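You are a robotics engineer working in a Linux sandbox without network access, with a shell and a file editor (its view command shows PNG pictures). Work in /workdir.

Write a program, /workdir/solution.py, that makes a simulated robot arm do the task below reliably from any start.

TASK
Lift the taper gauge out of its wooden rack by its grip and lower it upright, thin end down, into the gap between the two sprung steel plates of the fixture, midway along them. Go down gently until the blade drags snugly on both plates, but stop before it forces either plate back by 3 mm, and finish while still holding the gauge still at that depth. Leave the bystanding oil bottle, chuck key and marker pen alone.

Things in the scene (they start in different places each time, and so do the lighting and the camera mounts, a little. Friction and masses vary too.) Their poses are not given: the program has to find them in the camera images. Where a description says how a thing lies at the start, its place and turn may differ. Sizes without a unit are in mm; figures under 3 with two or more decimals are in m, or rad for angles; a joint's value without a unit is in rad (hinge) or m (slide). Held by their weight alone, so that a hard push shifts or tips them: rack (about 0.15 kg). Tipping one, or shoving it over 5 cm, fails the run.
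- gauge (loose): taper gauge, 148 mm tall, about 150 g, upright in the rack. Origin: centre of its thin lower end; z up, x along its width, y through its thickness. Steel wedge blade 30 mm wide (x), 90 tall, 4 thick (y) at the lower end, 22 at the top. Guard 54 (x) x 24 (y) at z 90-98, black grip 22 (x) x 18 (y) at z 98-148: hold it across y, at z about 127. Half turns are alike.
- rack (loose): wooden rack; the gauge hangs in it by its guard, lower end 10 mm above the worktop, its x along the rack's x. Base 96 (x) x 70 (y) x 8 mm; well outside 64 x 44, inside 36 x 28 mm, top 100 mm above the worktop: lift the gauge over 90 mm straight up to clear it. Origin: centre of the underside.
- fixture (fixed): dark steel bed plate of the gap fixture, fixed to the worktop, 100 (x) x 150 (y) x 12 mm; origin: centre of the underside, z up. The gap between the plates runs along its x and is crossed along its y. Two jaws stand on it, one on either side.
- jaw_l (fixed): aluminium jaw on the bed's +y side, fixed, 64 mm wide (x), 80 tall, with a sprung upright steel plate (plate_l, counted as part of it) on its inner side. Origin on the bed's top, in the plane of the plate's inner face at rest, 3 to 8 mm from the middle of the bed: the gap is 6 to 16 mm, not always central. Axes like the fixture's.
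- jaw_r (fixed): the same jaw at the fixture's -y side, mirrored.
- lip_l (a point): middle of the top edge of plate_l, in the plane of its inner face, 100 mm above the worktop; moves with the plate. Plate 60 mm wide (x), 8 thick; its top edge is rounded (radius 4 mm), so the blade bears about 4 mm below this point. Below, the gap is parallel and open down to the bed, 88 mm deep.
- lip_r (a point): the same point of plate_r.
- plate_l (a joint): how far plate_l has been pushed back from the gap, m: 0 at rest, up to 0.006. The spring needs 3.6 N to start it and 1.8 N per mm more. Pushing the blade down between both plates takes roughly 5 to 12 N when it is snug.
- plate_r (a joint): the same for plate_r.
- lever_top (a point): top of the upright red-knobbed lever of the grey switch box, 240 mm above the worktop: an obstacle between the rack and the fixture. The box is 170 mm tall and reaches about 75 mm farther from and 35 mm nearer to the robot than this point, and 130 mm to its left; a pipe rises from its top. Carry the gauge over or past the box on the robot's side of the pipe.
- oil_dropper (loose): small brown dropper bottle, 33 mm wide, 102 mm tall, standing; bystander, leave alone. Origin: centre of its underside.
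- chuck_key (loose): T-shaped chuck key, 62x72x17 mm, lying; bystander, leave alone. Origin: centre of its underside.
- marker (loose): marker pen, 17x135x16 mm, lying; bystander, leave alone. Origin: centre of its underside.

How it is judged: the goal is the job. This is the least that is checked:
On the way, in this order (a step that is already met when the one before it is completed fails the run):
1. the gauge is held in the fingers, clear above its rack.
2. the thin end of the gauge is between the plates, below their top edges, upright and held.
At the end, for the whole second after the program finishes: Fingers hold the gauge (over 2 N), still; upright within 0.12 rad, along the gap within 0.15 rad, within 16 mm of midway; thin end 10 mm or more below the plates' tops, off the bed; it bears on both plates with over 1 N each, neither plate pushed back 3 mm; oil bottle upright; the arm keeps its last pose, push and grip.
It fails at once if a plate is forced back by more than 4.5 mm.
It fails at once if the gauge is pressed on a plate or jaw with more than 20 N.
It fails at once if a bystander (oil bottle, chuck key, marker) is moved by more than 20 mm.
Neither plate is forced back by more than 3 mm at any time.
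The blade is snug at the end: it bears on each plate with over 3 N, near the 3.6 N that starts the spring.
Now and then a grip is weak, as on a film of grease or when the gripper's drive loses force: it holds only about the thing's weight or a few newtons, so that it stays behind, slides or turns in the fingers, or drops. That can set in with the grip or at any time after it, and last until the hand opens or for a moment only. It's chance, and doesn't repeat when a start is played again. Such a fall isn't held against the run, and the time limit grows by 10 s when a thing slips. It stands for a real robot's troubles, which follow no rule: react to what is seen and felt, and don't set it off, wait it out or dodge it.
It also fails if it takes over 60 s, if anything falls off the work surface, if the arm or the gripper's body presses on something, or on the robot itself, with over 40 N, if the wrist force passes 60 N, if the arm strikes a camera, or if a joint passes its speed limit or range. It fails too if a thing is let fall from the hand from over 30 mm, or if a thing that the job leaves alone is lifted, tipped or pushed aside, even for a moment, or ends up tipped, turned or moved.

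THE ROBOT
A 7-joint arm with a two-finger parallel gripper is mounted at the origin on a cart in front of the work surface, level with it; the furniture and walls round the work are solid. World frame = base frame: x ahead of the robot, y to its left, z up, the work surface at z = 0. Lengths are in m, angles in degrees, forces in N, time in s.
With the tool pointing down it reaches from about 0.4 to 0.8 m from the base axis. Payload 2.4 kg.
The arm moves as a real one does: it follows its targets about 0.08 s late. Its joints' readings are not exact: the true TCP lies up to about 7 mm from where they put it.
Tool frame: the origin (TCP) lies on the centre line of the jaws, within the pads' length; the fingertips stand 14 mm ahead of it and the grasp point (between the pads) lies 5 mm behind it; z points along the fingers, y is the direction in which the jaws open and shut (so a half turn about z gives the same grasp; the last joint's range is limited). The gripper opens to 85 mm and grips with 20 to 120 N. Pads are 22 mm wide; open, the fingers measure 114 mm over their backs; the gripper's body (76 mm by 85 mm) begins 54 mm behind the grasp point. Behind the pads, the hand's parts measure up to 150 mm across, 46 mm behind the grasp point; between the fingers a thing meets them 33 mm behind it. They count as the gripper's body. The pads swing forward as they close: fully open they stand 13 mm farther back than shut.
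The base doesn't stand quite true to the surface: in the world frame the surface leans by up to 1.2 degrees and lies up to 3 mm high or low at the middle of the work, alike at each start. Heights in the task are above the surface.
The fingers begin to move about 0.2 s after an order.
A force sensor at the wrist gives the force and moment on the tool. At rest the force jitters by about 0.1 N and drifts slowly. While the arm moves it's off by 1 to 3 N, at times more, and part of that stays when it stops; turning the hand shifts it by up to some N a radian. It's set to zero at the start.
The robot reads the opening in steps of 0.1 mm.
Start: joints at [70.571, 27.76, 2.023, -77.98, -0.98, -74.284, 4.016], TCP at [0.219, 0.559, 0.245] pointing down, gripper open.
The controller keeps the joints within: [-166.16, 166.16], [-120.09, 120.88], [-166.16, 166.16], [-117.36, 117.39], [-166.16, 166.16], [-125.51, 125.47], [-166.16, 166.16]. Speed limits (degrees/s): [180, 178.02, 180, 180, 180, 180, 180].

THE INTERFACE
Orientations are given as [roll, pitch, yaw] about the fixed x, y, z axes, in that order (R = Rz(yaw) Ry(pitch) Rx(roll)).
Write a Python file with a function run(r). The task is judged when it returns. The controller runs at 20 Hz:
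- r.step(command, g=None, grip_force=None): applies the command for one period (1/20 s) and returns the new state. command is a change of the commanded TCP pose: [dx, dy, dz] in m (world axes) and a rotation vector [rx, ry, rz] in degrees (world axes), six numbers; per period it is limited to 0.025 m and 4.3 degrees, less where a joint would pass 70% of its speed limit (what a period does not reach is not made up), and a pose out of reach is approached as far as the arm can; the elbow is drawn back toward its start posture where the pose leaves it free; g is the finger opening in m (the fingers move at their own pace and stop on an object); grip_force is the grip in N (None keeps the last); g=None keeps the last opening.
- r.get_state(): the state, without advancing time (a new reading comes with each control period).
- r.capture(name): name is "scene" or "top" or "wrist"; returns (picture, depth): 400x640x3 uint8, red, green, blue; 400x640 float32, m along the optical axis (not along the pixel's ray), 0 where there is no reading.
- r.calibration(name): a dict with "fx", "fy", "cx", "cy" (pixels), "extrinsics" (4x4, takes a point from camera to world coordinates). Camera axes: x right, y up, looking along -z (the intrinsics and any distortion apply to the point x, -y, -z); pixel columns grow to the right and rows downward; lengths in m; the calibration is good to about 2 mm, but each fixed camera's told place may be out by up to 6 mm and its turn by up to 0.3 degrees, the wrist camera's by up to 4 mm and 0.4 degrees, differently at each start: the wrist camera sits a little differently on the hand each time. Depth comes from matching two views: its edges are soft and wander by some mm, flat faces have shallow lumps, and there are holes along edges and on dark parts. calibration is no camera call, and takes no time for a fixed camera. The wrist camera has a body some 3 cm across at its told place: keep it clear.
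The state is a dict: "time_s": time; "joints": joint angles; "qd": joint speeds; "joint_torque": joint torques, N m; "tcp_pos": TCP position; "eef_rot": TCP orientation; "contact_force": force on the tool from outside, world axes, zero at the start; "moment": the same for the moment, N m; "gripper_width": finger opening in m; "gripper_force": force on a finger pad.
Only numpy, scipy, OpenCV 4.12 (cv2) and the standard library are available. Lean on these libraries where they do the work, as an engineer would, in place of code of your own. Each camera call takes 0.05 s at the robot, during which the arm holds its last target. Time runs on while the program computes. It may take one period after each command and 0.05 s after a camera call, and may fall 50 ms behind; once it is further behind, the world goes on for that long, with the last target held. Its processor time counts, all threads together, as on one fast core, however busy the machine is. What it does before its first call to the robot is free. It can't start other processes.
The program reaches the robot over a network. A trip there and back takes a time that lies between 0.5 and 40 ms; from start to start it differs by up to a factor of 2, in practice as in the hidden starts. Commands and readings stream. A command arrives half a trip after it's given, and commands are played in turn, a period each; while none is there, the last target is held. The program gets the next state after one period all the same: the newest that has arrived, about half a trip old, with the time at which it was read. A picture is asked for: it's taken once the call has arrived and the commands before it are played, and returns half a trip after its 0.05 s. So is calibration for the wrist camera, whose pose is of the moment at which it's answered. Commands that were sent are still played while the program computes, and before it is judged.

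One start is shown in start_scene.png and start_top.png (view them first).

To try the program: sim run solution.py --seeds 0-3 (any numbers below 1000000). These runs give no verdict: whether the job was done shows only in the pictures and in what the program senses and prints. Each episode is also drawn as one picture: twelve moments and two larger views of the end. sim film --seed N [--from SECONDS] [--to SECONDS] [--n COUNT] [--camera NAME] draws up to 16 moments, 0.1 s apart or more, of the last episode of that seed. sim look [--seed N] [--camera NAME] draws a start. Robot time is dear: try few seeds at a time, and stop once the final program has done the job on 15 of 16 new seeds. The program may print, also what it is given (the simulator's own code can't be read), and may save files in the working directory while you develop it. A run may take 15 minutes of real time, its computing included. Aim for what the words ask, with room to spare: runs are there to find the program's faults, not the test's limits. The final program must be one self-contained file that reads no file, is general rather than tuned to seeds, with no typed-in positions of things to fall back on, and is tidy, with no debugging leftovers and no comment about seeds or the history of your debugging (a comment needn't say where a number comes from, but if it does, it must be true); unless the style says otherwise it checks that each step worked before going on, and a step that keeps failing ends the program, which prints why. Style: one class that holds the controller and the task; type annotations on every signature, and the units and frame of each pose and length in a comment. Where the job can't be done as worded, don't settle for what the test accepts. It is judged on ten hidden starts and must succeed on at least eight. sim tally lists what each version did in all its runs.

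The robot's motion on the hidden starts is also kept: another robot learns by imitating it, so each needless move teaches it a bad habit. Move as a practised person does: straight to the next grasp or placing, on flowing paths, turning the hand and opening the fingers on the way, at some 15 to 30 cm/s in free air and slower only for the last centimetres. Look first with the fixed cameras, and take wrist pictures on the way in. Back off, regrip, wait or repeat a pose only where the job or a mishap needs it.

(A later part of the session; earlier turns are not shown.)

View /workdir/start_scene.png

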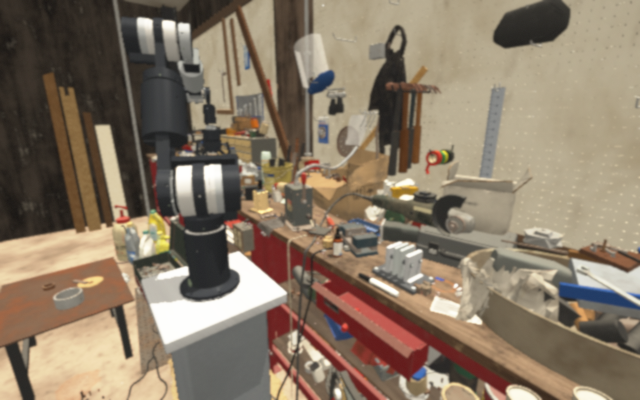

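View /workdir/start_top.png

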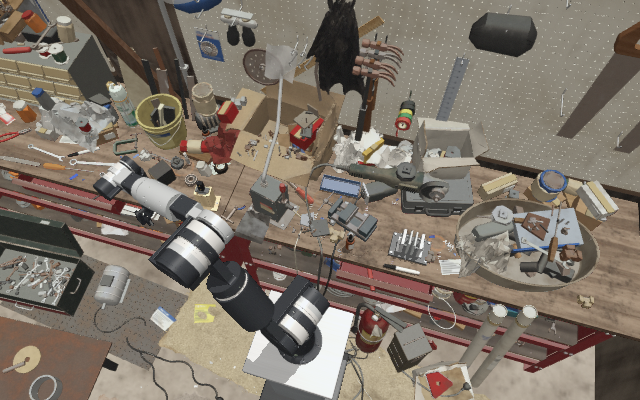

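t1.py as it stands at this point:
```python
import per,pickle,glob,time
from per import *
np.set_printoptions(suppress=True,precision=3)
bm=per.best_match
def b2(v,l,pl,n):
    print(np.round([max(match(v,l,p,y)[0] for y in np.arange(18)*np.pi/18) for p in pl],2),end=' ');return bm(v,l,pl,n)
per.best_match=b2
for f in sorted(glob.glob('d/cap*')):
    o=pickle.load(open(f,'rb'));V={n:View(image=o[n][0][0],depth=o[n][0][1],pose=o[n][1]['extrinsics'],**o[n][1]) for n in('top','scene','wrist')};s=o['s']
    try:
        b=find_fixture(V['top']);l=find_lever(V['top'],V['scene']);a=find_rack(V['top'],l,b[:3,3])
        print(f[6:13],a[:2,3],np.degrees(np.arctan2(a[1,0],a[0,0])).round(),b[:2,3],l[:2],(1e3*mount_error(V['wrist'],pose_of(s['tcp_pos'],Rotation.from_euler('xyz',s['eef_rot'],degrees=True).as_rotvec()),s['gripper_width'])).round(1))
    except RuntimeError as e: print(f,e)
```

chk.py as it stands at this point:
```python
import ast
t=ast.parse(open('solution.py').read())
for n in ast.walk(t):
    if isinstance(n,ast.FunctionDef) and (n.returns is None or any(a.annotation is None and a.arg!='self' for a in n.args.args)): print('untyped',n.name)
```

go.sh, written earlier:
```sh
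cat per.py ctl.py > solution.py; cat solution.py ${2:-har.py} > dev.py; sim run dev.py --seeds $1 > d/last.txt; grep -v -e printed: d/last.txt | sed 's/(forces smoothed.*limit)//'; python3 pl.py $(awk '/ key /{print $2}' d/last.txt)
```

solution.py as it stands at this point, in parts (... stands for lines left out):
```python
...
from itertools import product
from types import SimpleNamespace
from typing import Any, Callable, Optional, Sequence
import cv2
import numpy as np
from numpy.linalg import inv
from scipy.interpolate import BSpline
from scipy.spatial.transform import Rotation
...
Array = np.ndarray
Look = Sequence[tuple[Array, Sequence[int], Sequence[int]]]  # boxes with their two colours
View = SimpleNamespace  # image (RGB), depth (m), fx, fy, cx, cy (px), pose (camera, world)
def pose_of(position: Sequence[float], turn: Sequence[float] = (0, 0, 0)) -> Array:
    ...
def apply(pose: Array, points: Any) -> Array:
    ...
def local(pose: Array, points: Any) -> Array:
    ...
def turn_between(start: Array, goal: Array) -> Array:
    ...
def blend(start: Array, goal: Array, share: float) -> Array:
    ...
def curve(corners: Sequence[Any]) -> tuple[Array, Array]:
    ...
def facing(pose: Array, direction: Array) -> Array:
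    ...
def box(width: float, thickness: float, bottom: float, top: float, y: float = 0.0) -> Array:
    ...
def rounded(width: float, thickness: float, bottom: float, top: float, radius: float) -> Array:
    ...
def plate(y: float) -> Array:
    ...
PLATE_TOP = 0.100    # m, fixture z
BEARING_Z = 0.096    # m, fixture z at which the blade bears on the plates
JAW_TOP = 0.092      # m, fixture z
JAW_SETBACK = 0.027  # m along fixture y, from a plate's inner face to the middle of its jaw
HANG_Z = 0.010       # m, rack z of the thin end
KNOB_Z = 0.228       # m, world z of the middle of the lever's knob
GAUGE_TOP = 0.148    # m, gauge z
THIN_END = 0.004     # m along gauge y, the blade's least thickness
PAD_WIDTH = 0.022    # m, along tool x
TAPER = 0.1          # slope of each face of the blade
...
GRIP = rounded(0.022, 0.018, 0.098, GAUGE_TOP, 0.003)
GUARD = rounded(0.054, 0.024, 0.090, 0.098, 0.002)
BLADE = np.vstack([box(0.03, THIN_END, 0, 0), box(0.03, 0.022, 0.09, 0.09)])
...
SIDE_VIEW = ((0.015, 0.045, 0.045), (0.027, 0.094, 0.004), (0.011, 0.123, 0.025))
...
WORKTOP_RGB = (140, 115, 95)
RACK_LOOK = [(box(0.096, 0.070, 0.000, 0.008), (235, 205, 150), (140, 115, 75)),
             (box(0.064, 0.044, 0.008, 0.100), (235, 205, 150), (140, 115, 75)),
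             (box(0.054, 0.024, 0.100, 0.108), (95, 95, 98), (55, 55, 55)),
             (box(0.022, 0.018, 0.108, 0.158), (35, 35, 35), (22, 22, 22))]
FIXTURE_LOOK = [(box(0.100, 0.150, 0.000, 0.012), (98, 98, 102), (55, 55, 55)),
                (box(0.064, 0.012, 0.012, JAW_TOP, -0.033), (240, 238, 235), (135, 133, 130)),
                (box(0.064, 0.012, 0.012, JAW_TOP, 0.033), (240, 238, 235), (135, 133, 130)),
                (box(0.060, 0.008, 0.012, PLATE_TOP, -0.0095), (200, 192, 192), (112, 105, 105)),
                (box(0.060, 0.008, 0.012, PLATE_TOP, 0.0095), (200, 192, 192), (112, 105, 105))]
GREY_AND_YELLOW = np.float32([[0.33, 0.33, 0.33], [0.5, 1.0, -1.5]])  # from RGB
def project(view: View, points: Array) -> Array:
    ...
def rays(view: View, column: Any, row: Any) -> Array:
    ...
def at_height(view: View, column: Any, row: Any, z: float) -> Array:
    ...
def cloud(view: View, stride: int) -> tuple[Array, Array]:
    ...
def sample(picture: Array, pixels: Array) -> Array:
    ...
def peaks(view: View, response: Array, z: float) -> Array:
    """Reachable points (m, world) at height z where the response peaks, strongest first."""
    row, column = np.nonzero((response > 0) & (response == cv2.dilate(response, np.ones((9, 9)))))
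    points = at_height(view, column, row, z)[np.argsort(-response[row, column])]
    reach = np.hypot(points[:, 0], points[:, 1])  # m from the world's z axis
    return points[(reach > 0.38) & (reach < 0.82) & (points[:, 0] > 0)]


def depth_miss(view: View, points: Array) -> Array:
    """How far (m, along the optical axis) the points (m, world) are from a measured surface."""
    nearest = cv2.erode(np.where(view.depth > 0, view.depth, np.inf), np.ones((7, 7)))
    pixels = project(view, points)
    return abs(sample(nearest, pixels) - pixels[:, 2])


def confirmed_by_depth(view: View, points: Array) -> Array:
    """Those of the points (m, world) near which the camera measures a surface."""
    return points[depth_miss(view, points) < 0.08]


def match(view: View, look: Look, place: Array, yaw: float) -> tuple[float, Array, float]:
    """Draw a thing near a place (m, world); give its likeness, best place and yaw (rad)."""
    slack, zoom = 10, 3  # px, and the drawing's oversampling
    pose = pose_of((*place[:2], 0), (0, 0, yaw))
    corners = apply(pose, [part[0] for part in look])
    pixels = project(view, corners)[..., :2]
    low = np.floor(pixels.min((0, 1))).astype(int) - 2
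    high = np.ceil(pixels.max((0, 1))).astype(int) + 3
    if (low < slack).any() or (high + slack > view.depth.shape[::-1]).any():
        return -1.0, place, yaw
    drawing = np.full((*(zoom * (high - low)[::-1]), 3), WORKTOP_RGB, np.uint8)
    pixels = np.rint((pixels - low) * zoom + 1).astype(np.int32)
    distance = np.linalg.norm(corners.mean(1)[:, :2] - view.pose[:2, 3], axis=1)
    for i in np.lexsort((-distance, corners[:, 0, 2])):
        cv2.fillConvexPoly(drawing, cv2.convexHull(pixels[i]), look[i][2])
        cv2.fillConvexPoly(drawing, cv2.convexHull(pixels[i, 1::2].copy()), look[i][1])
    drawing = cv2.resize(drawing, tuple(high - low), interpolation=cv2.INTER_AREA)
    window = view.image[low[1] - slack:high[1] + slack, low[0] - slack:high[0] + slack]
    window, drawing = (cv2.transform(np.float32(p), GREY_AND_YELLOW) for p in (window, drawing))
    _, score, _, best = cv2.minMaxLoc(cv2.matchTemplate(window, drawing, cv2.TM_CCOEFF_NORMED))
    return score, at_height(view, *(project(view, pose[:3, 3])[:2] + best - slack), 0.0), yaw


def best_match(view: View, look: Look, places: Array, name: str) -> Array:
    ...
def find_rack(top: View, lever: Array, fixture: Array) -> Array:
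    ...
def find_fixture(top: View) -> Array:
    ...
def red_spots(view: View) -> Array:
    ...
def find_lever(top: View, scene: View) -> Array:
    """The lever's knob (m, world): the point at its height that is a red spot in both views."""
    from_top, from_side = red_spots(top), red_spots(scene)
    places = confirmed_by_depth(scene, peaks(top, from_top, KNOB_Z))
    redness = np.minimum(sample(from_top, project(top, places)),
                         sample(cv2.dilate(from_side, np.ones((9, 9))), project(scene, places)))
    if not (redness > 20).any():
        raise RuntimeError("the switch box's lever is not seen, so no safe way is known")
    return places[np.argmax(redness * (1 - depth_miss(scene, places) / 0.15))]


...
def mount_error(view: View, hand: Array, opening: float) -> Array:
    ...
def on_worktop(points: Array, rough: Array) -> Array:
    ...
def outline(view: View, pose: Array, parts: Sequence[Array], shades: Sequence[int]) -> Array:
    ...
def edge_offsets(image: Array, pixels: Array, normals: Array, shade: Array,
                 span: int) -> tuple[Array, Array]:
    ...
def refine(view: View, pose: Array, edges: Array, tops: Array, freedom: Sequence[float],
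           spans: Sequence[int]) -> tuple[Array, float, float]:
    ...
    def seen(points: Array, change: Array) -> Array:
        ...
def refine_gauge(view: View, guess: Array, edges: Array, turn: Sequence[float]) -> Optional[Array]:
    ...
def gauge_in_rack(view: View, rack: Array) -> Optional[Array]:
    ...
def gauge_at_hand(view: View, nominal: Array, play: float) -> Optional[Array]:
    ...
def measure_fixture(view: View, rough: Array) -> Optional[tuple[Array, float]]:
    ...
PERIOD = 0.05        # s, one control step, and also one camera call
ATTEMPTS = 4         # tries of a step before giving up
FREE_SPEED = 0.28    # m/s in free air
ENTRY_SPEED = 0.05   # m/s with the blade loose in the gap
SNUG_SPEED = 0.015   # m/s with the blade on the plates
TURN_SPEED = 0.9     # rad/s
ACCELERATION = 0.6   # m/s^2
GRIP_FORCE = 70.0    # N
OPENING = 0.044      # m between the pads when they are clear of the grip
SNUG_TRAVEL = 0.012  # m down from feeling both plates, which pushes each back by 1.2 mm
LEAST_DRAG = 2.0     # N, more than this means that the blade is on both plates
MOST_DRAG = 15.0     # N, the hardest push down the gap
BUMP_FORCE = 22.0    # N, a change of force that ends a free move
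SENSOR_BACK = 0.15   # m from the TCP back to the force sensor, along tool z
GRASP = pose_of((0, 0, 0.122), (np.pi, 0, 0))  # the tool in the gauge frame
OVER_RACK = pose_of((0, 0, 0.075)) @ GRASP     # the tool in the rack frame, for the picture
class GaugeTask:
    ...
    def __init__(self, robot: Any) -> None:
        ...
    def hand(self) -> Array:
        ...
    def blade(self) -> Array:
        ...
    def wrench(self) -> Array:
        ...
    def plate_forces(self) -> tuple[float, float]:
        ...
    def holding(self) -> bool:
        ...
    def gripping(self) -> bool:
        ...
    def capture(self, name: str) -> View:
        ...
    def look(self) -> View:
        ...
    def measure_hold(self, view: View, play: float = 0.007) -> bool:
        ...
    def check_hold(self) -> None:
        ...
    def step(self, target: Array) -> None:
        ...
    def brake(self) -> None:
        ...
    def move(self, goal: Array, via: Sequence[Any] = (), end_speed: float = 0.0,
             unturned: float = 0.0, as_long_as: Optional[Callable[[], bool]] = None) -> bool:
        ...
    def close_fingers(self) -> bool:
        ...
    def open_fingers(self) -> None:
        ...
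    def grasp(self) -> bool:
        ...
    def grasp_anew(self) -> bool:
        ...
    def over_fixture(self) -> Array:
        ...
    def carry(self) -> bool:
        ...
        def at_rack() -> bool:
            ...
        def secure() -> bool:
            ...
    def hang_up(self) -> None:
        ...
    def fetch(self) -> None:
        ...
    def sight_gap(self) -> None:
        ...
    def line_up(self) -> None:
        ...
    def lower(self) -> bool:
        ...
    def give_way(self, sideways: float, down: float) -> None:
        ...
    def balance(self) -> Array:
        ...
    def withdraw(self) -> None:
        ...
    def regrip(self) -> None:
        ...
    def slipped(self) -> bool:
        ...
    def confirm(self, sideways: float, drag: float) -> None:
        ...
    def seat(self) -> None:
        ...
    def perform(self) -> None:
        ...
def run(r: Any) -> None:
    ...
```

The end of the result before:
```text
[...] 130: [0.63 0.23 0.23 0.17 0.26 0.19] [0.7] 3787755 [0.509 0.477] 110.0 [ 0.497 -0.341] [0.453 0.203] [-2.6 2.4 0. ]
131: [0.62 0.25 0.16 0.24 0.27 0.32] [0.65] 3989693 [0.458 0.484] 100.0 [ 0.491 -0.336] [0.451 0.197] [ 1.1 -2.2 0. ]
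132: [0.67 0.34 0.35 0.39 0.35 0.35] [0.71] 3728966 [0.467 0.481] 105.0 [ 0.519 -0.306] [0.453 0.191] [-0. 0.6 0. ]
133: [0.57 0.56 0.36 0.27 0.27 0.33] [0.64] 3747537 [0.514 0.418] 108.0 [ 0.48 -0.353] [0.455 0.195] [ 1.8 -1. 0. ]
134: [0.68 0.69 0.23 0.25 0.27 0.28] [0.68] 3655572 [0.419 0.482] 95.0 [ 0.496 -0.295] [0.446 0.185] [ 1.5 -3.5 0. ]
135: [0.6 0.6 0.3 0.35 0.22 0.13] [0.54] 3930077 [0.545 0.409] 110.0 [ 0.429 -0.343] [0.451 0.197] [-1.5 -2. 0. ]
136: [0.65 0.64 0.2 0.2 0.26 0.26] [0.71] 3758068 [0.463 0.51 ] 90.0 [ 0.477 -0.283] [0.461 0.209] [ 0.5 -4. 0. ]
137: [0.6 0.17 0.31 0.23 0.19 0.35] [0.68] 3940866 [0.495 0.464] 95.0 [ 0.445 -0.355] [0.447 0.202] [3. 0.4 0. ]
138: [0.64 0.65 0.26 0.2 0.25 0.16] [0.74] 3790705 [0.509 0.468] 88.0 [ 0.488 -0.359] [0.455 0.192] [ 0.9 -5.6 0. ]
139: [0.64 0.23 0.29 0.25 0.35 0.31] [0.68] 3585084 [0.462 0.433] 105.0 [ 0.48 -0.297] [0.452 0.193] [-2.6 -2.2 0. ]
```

```bash
cd /workdir; python3 - <<'E'
s=open('per.py').read()
a=s.index("def depth_miss");b=s.index("def match(")
s=s[:a]+'''def confirmed_by_depth(view: View, points: Array, below: float = 0.0) -> Array:
    """Those of the points (m, world) with a measured surface about so far (m) below them."""
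    nearest = cv2.erode(np.where(view.depth > 0, view.depth, np.inf), np.ones((7, 7)))
    pixels = project(view, points - (0, 0, below))
    return points[abs(sample(nearest, pixels) - pixels[:, 2]) < 0.08]


'''+s[b:]
s=s.replace("peaks(top, from_top, KNOB_Z))","peaks(top, from_top, KNOB_Z), below=0.1)").replace("    return places[np.argmax(redness * (1 - depth_miss(scene, places) / 0.15))]","    print(np.sort(redness)[::-1][:2].round(),end=' ') #DBG\n    return places[np.argmax(redness)]").replace("the point at its height that is a red spot in both views.","a red spot in both views, above the side of the box.")
open('per.py','w').write(s)
E
mv d/old/* d/; python3 t1.py | awk -F'[][]' '{printf "%s / %s / %s\n",$4,$12,$8}' | paste - - -; sed -i '/#DBG/d' per.py; cat per.py ctl.py > solution.py; python3 chk.py; awk 'length>100' solution.py;  sh go.sh 1003,1006,138,111 | grep -v drawn
```

```text
57.  8. / 0.452 0.193 / 0.462 0.433	55.  7. / 0.462 0.198 / 0.441 0.491	77.  9. / 0.446 0.194 / 0.469 0.431
77. 10. / 0.447 0.184 / 0.517 0.394	70. 10. / 0.448 0.188 / 0.452 0.474	50.  7. / 0.465 0.205 / 0.462 0.454
62. 11. / 0.451 0.193 / 0.479 0.493	72. 11. / 0.446 0.185 / 0.419 0.482	47.  8. / 0.453 0.198 / 0.47  0.502
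66.  9. / 0.451 0.193 / 0.437 0.503	54.  7. / 0.461 0.202 / 0.533 0.457	66.  8. / 0.441 0.194 / 0.447 0.525
56.  9. / 0.449 0.196 / 0.425 0.509	60.  8. / 0.451 0.194 / 0.436 0.443	57.  6. / 0.458 0.2   / 0.582 0.426
54.  7. / 0.465 0.201 / 0.523 0.453	63.  8. / 0.457 0.195 / 0.544 0.433	63.  8. / 0.448 0.201 / 0.487 0.495
52. 10. / 0.47  0.207 / 0.477 0.469	49. 15. / 0.449 0.208 / 0.514 0.455	63.  7. / 0.45  0.187 / 0.483 0.512
49.  9. / 0.446 0.201 / 0.427 0.456	76.  9. / 0.453 0.191 / 0.467 0.481	63. 11. / 0.455 0.195 / 0.514 0.418
59.  7. / 0.446 0.196 / 0.507 0.402	55.  8. / 0.461 0.209 / 0.463 0.51 	57.  8. / 0.454 0.2   / 0.431 0.517
61.  6. / 0.453 0.203 / 0.509 0.477	52.  6. / 0.455 0.192 / 0.509 0.468	63.  8. / 0.465 0.197 / 0.457 0.456
60.  8. / 0.454 0.196 / 0.501 0.411	65.  7. / 0.449 0.202 / 0.515 0.495	60. 10. / 0.453 0.195 / 0.469 0.458
62. 10. / 0.463 0.206 / 0.539 0.452	63. 10. / 0.453 0.209 / 0.527 0.421	63.  9. / 0.439 0.188 / 0.434 0.526
62.  8. / 0.46  0.203 / 0.551 0.423	49.  8. / 0.456 0.199 / 0.467 0.507	62.  6. / 0.451 0.195 / 0.468 0.403
58.  8. / 0.456 0.193 / 0.471 0.513	52.  7. / 0.447 0.196 / 0.46  0.506	59.  8. / 0.457 0.207 / 0.485 0.458
57.  7. / 0.456 0.206 / 0.528 0.434	57. 10. / 0.456 0.199 / 0.472 0.447	64. 10. / 0.451 0.194 / 0.489 0.516
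54. 19. / 0.452 0.201 / 0.504 0.416	63.  9. / 0.457 0.204 / 0.522 0.409	64.  7. / 0.446 0.185 / 0.43  0.467
62. 10. / 0.458 0.207 / 0.544 0.432	60.  7. / 0.447 0.2   / 0.545 0.427	60.  6. / 0.452 0.194 / 0.429 0.495
61.  8. / 0.439 0.193 / 0.573 0.417	55.  8. / 0.451 0.197 / 0.545 0.409	57.  7. / 0.449 0.188 / 0.519 0.41 
58.  9. / 0.439 0.195 / 0.476 0.467	62. 11. / 0.448 0.193 / 0.46  0.486	72.  9. / 0.446 0.204 / 0.425 0.491
50.  6. / 0.451 0.194 / 0.471 0.442	58. 22. / 0.447 0.202 / 0.495 0.464	66.  9. / 0.439 0.196 / 0.473 0.454
70.  8. / 0.448 0.192 / 0.476 0.489	60. 12. / 0.461 0.198 / 0.493 0.486	62.  6. / 0.449 0.191 / 0.501 0.495
62. 29. / 0.453 0.202 / 0.555 0.435	54.  9. / 0.451 0.197 / 0.458 0.484	49.  9. / 0.453 0.19  / 0.481 0.48 
71.  8. / 0.446 0.189 / 0.522 0.442	56.  8. / 0.449 0.192 / 0.448 0.445	
seed 1003: ran (11.89 s, 0.21 s of it while the program computed)
  peaks : {'wrist_N': 6.78, 'joint_speed': 0.29}
    key 3963550
    2.46 gauge_in_rack [565.7 409.6   9.9] [ 0.8 -1.  69.1] share 0.90 cpu 0.015
    7.69 measure_fixture [ 474.4 -278.6  -12.3] [ 1.5 -0.5  9.8] gap 10.99 share 0.88 cpu 0.012
    7.69 gauge_at_hand [1.  0.3 1.3] [-0.1 -0.2  0. ] share 0.82 cpu 0.016
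    10.57 gauge_at_hand [1.1 0.3 1.2] [-0.  -0.3  0. ] share 0.79 cpu 0.018
    the gauge is snug (gap 11.0 mm, drag 7.6 N, sideways -0.5 N, plates back about 1.2 mm, 0.3 mm from midway, 0.001 rad from square)
seed 1006: ran (12.18 s, 0.18 s of it while the program computed)
  peaks : {'wrist_N': 6.9, 'joint_speed': 0.28}
    key 3813371
    2.37 gauge_in_rack [562.2 413.8   9.1] [ 0.4 -1.1 79.5] share 0.89 cpu 0.012
    7.70 measure_fixture [ 471.6 -307.5  -13.5] [  1.3  -0.1 -15.1] gap 12.54 share 0.77 cpu 0.012
    7.70 gauge_at_hand [ 0.2 -0.   0. ] [-0.  -0.1 -0.1] share 0.94 cpu 0.016
    10.88 gauge_at_hand [ 0.4 -0.2 -0.1] [-0.1 -0.3 -0. ] share 0.88 cpu 0.019
    the gauge is snug (gap 12.5 mm, drag 7.7 N, sideways -0.4 N, plates back about 1.4 mm, 0.7 mm from midway, 0.003 rad from square)
seed 138: ran (12.09 s, 0.19 s of it while the program computed)
  peaks : {'wrist_N': 6.06, 'joint_speed': 0.31}
    key 3790705
    2.12 gauge_in_rack [500.6 475.7  12.7] [ 0.5 -1.1 89.5] share 0.97 cpu 0.011
    7.60 measure_fixture [ 491.6 -346.9  -11.9] [ 1.4 -0.9 25.1] gap 13.11 share 0.72 cpu 0.014
    7.60 gauge_at_hand [-0.1  0.1  0.1] [ 0.  -0.2  0. ] share 0.97 cpu 0.020
    10.78 gauge_at_hand [-0.2  0.2 -0.1] [ 0.  -0.2 -0. ] share 0.97 cpu 0.020
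    the gauge is snug (gap 13.1 mm, drag 7.0 N, sideways -0.4 N, plates back about 1.4 mm, -0.0 mm from midway, 0.001 rad from square)
seed 111: ran (12.02 s, 0.18 s of it while the program computed)
  peaks : {'wrist_N': 5.76, 'joint_speed': 0.33}
    key 3634113
    2.28 gauge_in_rack [509.6 411.   12.9] [ -0.1  -1.2 113.9] share 0.97 cpu 0.012
    7.57 measure_fixture [ 490.1 -315.3   -9.4] [ 1.4 -0.7 10. ] gap 11.16 share 0.87 cpu 0.015
    7.57 gauge_at_hand [-0.1 -0.2 -0.4] [-0.1 -0.1 -0. ] share 0.99 cpu 0.019
    10.70 gauge_at_hand [-0.1 -0.2 -0.4] [-0.1 -0.1  0. ] share 0.92 cpu 0.019
    the gauge is snug (gap 11.2 mm, drag 6.7 N, sideways -0.6 N, plates back about 1.6 mm, 0.0 mm from midway, 0.001 rad from square)
4 run
```

```bash
cd /workdir; for r in 2000-2007 2008-2015; do sim run solution.py --seeds $r | grep -v -e printed: -e drawn | sed 's/(forces smoothed.*limit)//'; done; python3 -c "
import cv2,glob,numpy as np
I=[cv2.imread(glob.glob(f'pics/film_*_{s}.png')[0]) for s in range(2000,2016)]
R=[np.hstack([i[740:1040,140:400],cv2.resize(i[825:975,915:1055],None,fx=2,fy=2)]) for i in I]
cv2.imwrite('d/w.png',np.vstack([np.hstack(R[i:i+4]) for i in range(0,16,4)]))"; sim tally | tail -20; grep -n -i -e seed -e DBG solution.py
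```

View /workdir/d/w.png

```text
seed 2000: ran (11.81 s, 0.18 s of it while the program computed)
  peaks : {'wrist_N': 6.31, 'joint_speed': 0.3}
    the gauge is snug (gap 9.9 mm, drag 7.8 N, sideways -0.4 N, plates back about 1.5 mm, 0.2 mm from midway, 0.002 rad from square)
seed 2001: ran (12.14 s, 0.17 s of it while the program computed)
  peaks : {'wrist_N': 5.46, 'joint_speed': 0.37}
    the gauge is snug (gap 13.1 mm, drag 6.7 N, sideways -0.6 N, plates back about 1.6 mm, -0.2 mm from midway, 0.004 rad from square)
seed 2002: ran (11.73 s, 0.18 s of it while the program computed)
  peaks : {'wrist_N': 6.58, 'joint_speed': 0.27}
    the gauge is snug (gap 11.9 mm, drag 7.9 N, sideways -0.5 N, plates back about 1.4 mm, 0.5 mm from midway, 0.000 rad from square)
seed 2003: ran (11.63 s, 0.18 s of it while the program computed)
  peaks : {'wrist_N': 5.7, 'joint_speed': 0.28}
    the gauge is snug (gap 12.8 mm, drag 6.3 N, sideways -0.7 N, plates back about 1.2 mm, 0.6 mm from midway, 0.005 rad from square)
seed 2004: ran (13.72 s, 0.17 s of it while the program computed)
  peaks : {'wrist_N': 7.08, 'joint_speed': 0.28}
    the grip failed over the rack
    the gauge is snug (gap 11.1 mm, drag 8.6 N, sideways -0.4 N, plates back about 1.4 mm, 0.4 mm from midway, 0.002 rad from square)
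seed 2005: ran (13.76 s, 0.17 s of it while the program computed)
  peaks : {'wrist_N': 5.8, 'joint_speed': 0.25}
    the grip failed over the rack
    the gauge is snug (gap 12.5 mm, drag 6.7 N, sideways -0.5 N, plates back about 1.4 mm, 0.1 mm from midway, 0.001 rad from square)
seed 2006: ran (15.13 s, 0.17 s of it while the program computed)
  peaks : {'wrist_N': 7.08, 'joint_speed': 0.3}
    the grip failed over the rack
    the gauge slipped in the fingers and stands in the gap
    stopped: the gauge does not sit as it should (gap 10.6 mm, drag 0.2 N, sideways 0.4 N, plates back about 1.7 mm, 0.0 mm from midway, 0.004 rad from square)
seed 2007: ran (13.36 s, 0.17 s of it while the program computed)
  peaks : {'wrist_N': 5.11, 'joint_speed': 0.34}
    the grip failed over the rack
    the gauge is snug (gap 7.1 mm, drag 6.4 N, sideways -0.3 N, plates back about 1.6 mm, 0.2 mm from midway, 0.002 rad from square)
8 run
seed 2008: ran (11.62 s, 0.2 s of it while the program computed)
  peaks : {'wrist_N': 5.13, 'joint_speed': 0.37}
    the gauge is snug (gap 12.3 mm, drag 7.1 N, sideways -0.1 N, plates back about 1.2 mm, 0.1 mm from midway, 0.001 rad from square)
seed 2009: ran (11.41 s, 0.17 s of it while the program computed)
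  peaks : {'wrist_N': 4.54, 'joint_speed': 0.28}
    the gauge is snug (gap 8.4 mm, drag 6.2 N, sideways -0.6 N, plates back about 1.2 mm, 0.2 mm from midway, 0.001 rad from square)
seed 2010: ran (12.11 s, 0.18 s of it while the program computed)
  peaks : {'wrist_N': 6.08, 'joint_speed': 0.38}
    the gauge is snug (gap 10.3 mm, drag 6.7 N, sideways -0.3 N, plates back about 1.6 mm, 0.8 mm from midway, 0.004 rad from square)
seed 2011: ran (11.88 s, 0.2 s of it while the program computed)
  peaks : {'wrist_N': 6.22, 'joint_speed': 0.29}
    the gauge is snug (gap 8.1 mm, drag 8.2 N, sideways 0.1 N, plates back about 1.5 mm, 0.8 mm from midway, 0.005 rad from square)
seed 2012: ran (11.67 s, 0.17 s of it while the program computed)
  peaks : {'wrist_N': 8.47, 'joint_speed': 0.3}
    the gauge is snug (gap 12.1 mm, drag 9.4 N, sideways -0.6 N, plates back about 1.2 mm, 0.6 mm from midway, 0.002 rad from square)
seed 2013: ran (11.85 s, 0.19 s of it while the program computed)
  peaks : {'wrist_N': 7.68, 'joint_speed': 0.36}
    the gauge is snug (gap 10.5 mm, drag 8.8 N, sideways 0.7 N, plates back about 1.5 mm, 0.0 mm from midway, 0.002 rad from square)
seed 2014: ran (12.37 s, 0.17 s of it while the program computed)
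  peaks : {'wrist_N': 6.22, 'joint_speed': 0.31}
    the gauge is snug (gap 14.0 mm, drag 7.5 N, sideways -0.6 N, plates back about 1.6 mm, 0.2 mm from midway, 0.001 rad from square)
seed 2015: ran (12.37 s, 0.18 s of it while the program computed)
  peaks : {'wrist_N': 6.24, 'joint_speed': 0.3}
    the gauge is snug (gap 14.4 mm, drag 7.6 N, sideways -0.5 N, plates back about 1.4 mm, -0.1 mm from midway, 0.003 rad from square)
8 run
versions 1-1: 28 runs
version 2, ex1.py: 1 runs, on seeds 3; peak wrist force 1 N, highest fall 0 mm, largest shift of a thing to be left alone 0 mm
version 3, dev.py: 1 runs, on seeds 3; peak wrist force 6 N, highest fall 0 mm, largest shift of a thing to be left alone 0 mm
version 4, dev.py: 8 runs, on seeds 4-11; peak wrist force 6 N, highest fall 0 mm, largest shift of a thing to be left alone 0 mm
version 5, dev.py: 8 runs, on seeds 10-17; peak wrist force 8 N, highest fall 0 mm, largest shift of a thing to be left alone 0 mm
version 6, dev.py: 6 runs, on seeds 12-17; peak wrist force 9 N, highest fall 10 mm, largest shift of a thing to be left alone 0 mm
version 7, dev.py: 3 runs, on seeds 18,24,26; peak wrist force 7 N, highest fall 0 mm, largest shift of a thing to be left alone 0 mm
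version 8, dev.py: 3 runs, on seeds 16,18,26; peak wrist force 8 N, highest fall 0 mm, largest shift of a thing to be left alone 0 mm
version 9, solution.py: 8 runs, on seeds 1000-1007; peak wrist force 7 N, highest fall 0 mm, largest shift of a thing to be left alone 0 mm
version 10, dev.py: 2 runs, on seeds 1003,1006; peak wrist force 1 N, highest fall 0 mm, largest shift of a thing to be left alone 0 mm
version 11, cap.py: 40 runs, on seeds 100-139; peak wrist force 0 N, highest fall 0 mm, largest shift of a thing to be left alone 0 mm
version 12, dev.py: 4 runs, on seeds 111,138,1003,1006; peak wrist force 7 N, highest fall 0 mm, largest shift of a thing to be left alone 0 mm
version 13, solution.py as it stands: 16 runs, on seeds 2000-2015; peak wrist force 8 N, highest fall 0 mm, largest shift of a thing to be left alone 0 mm
```

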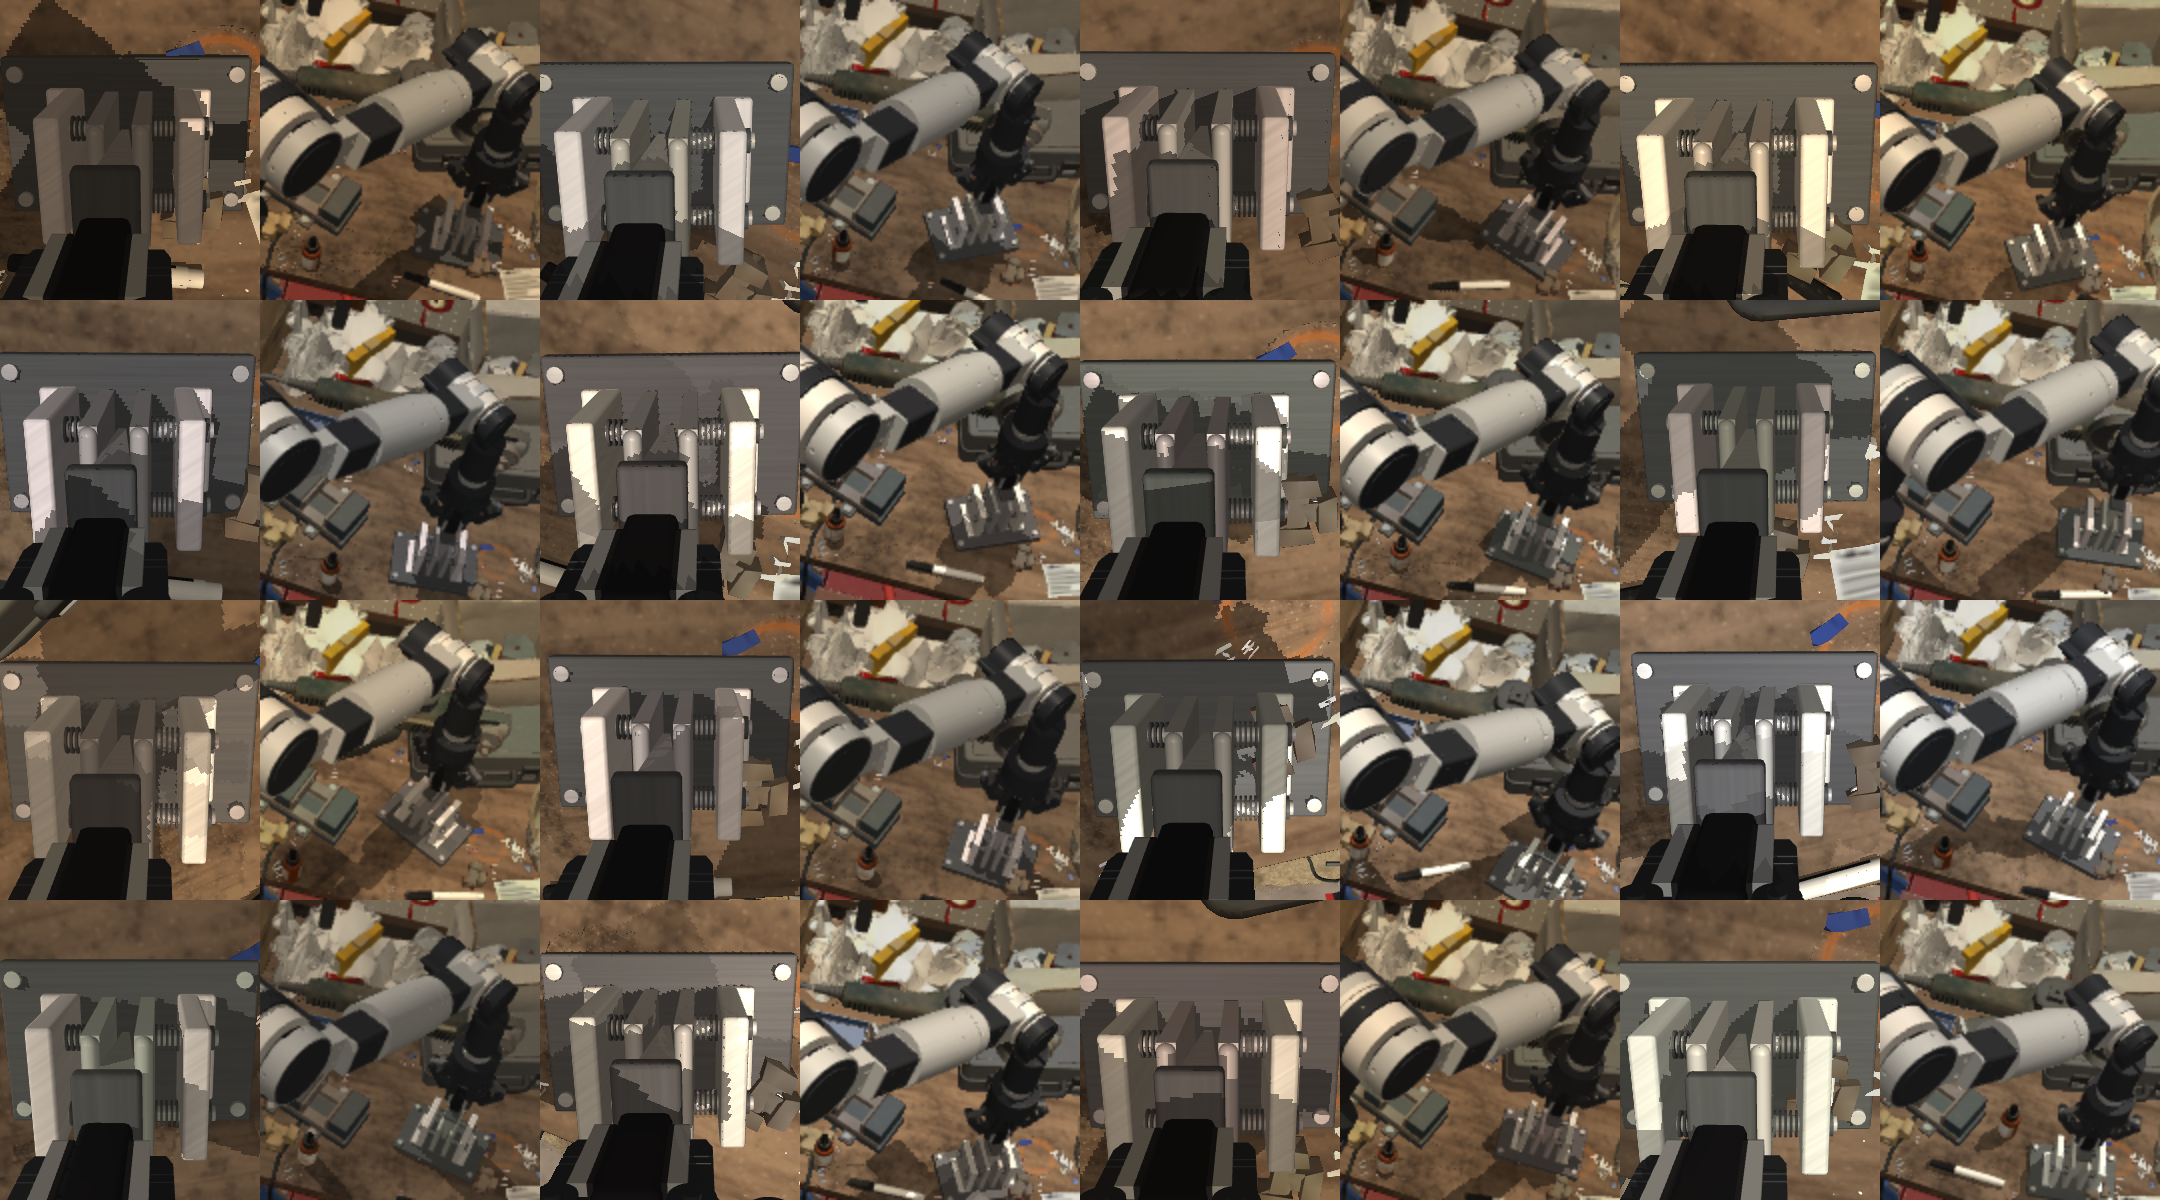

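```bash
cd /workdir; i=0; for a in "2004 2.9 4.4" "2005 2.9 4.4" "2006 2.9 4.4" "2007 2.9 4.4" "2006 9.8 14"; do set -- $a; o=$(sim film --seed $1 --from $2 --to $3 --n 8 --camera wrist); echo $o; cp $(echo "$o" | grep -o '/workdir/[^ ]*png') d/f$i.png; i=$((i+1)); done; python3 -c "
import cv2,numpy as np
I=np.vstack([cv2.imread(f'd/f{i}.png') for i in range(5)]);s=2000/I.shape[0];cv2.imwrite('d/w.png',cv2.resize(I,None,fx=s,fy=s,interpolation=cv2.INTER_AREA))"; sim tally | tail -1
```

View /workdir/d/w.png

```text
picture: /workdir/pics/part_0_2004.png
picture: /workdir/pics/part_1_2005.png
picture: /workdir/pics/part_2_2006.png
picture: /workdir/pics/part_3_2007.png
picture: /workdir/pics/part_4_2006.png
version 13, solution.py as it stands: 16 runs, on seeds 2000-2015; peak wrist force 8 N, highest fall 0 mm, largest shift of a thing to be left alone 0 mm
```

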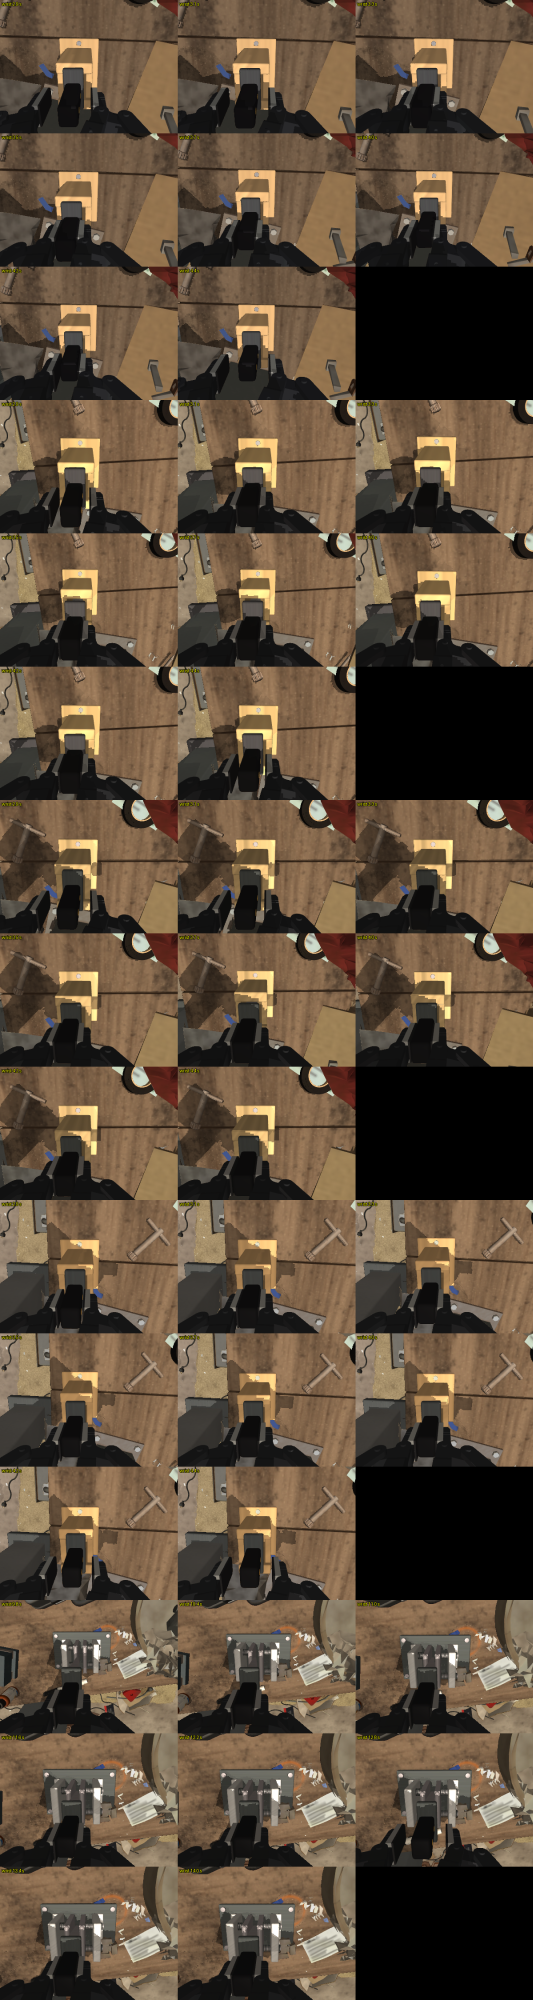

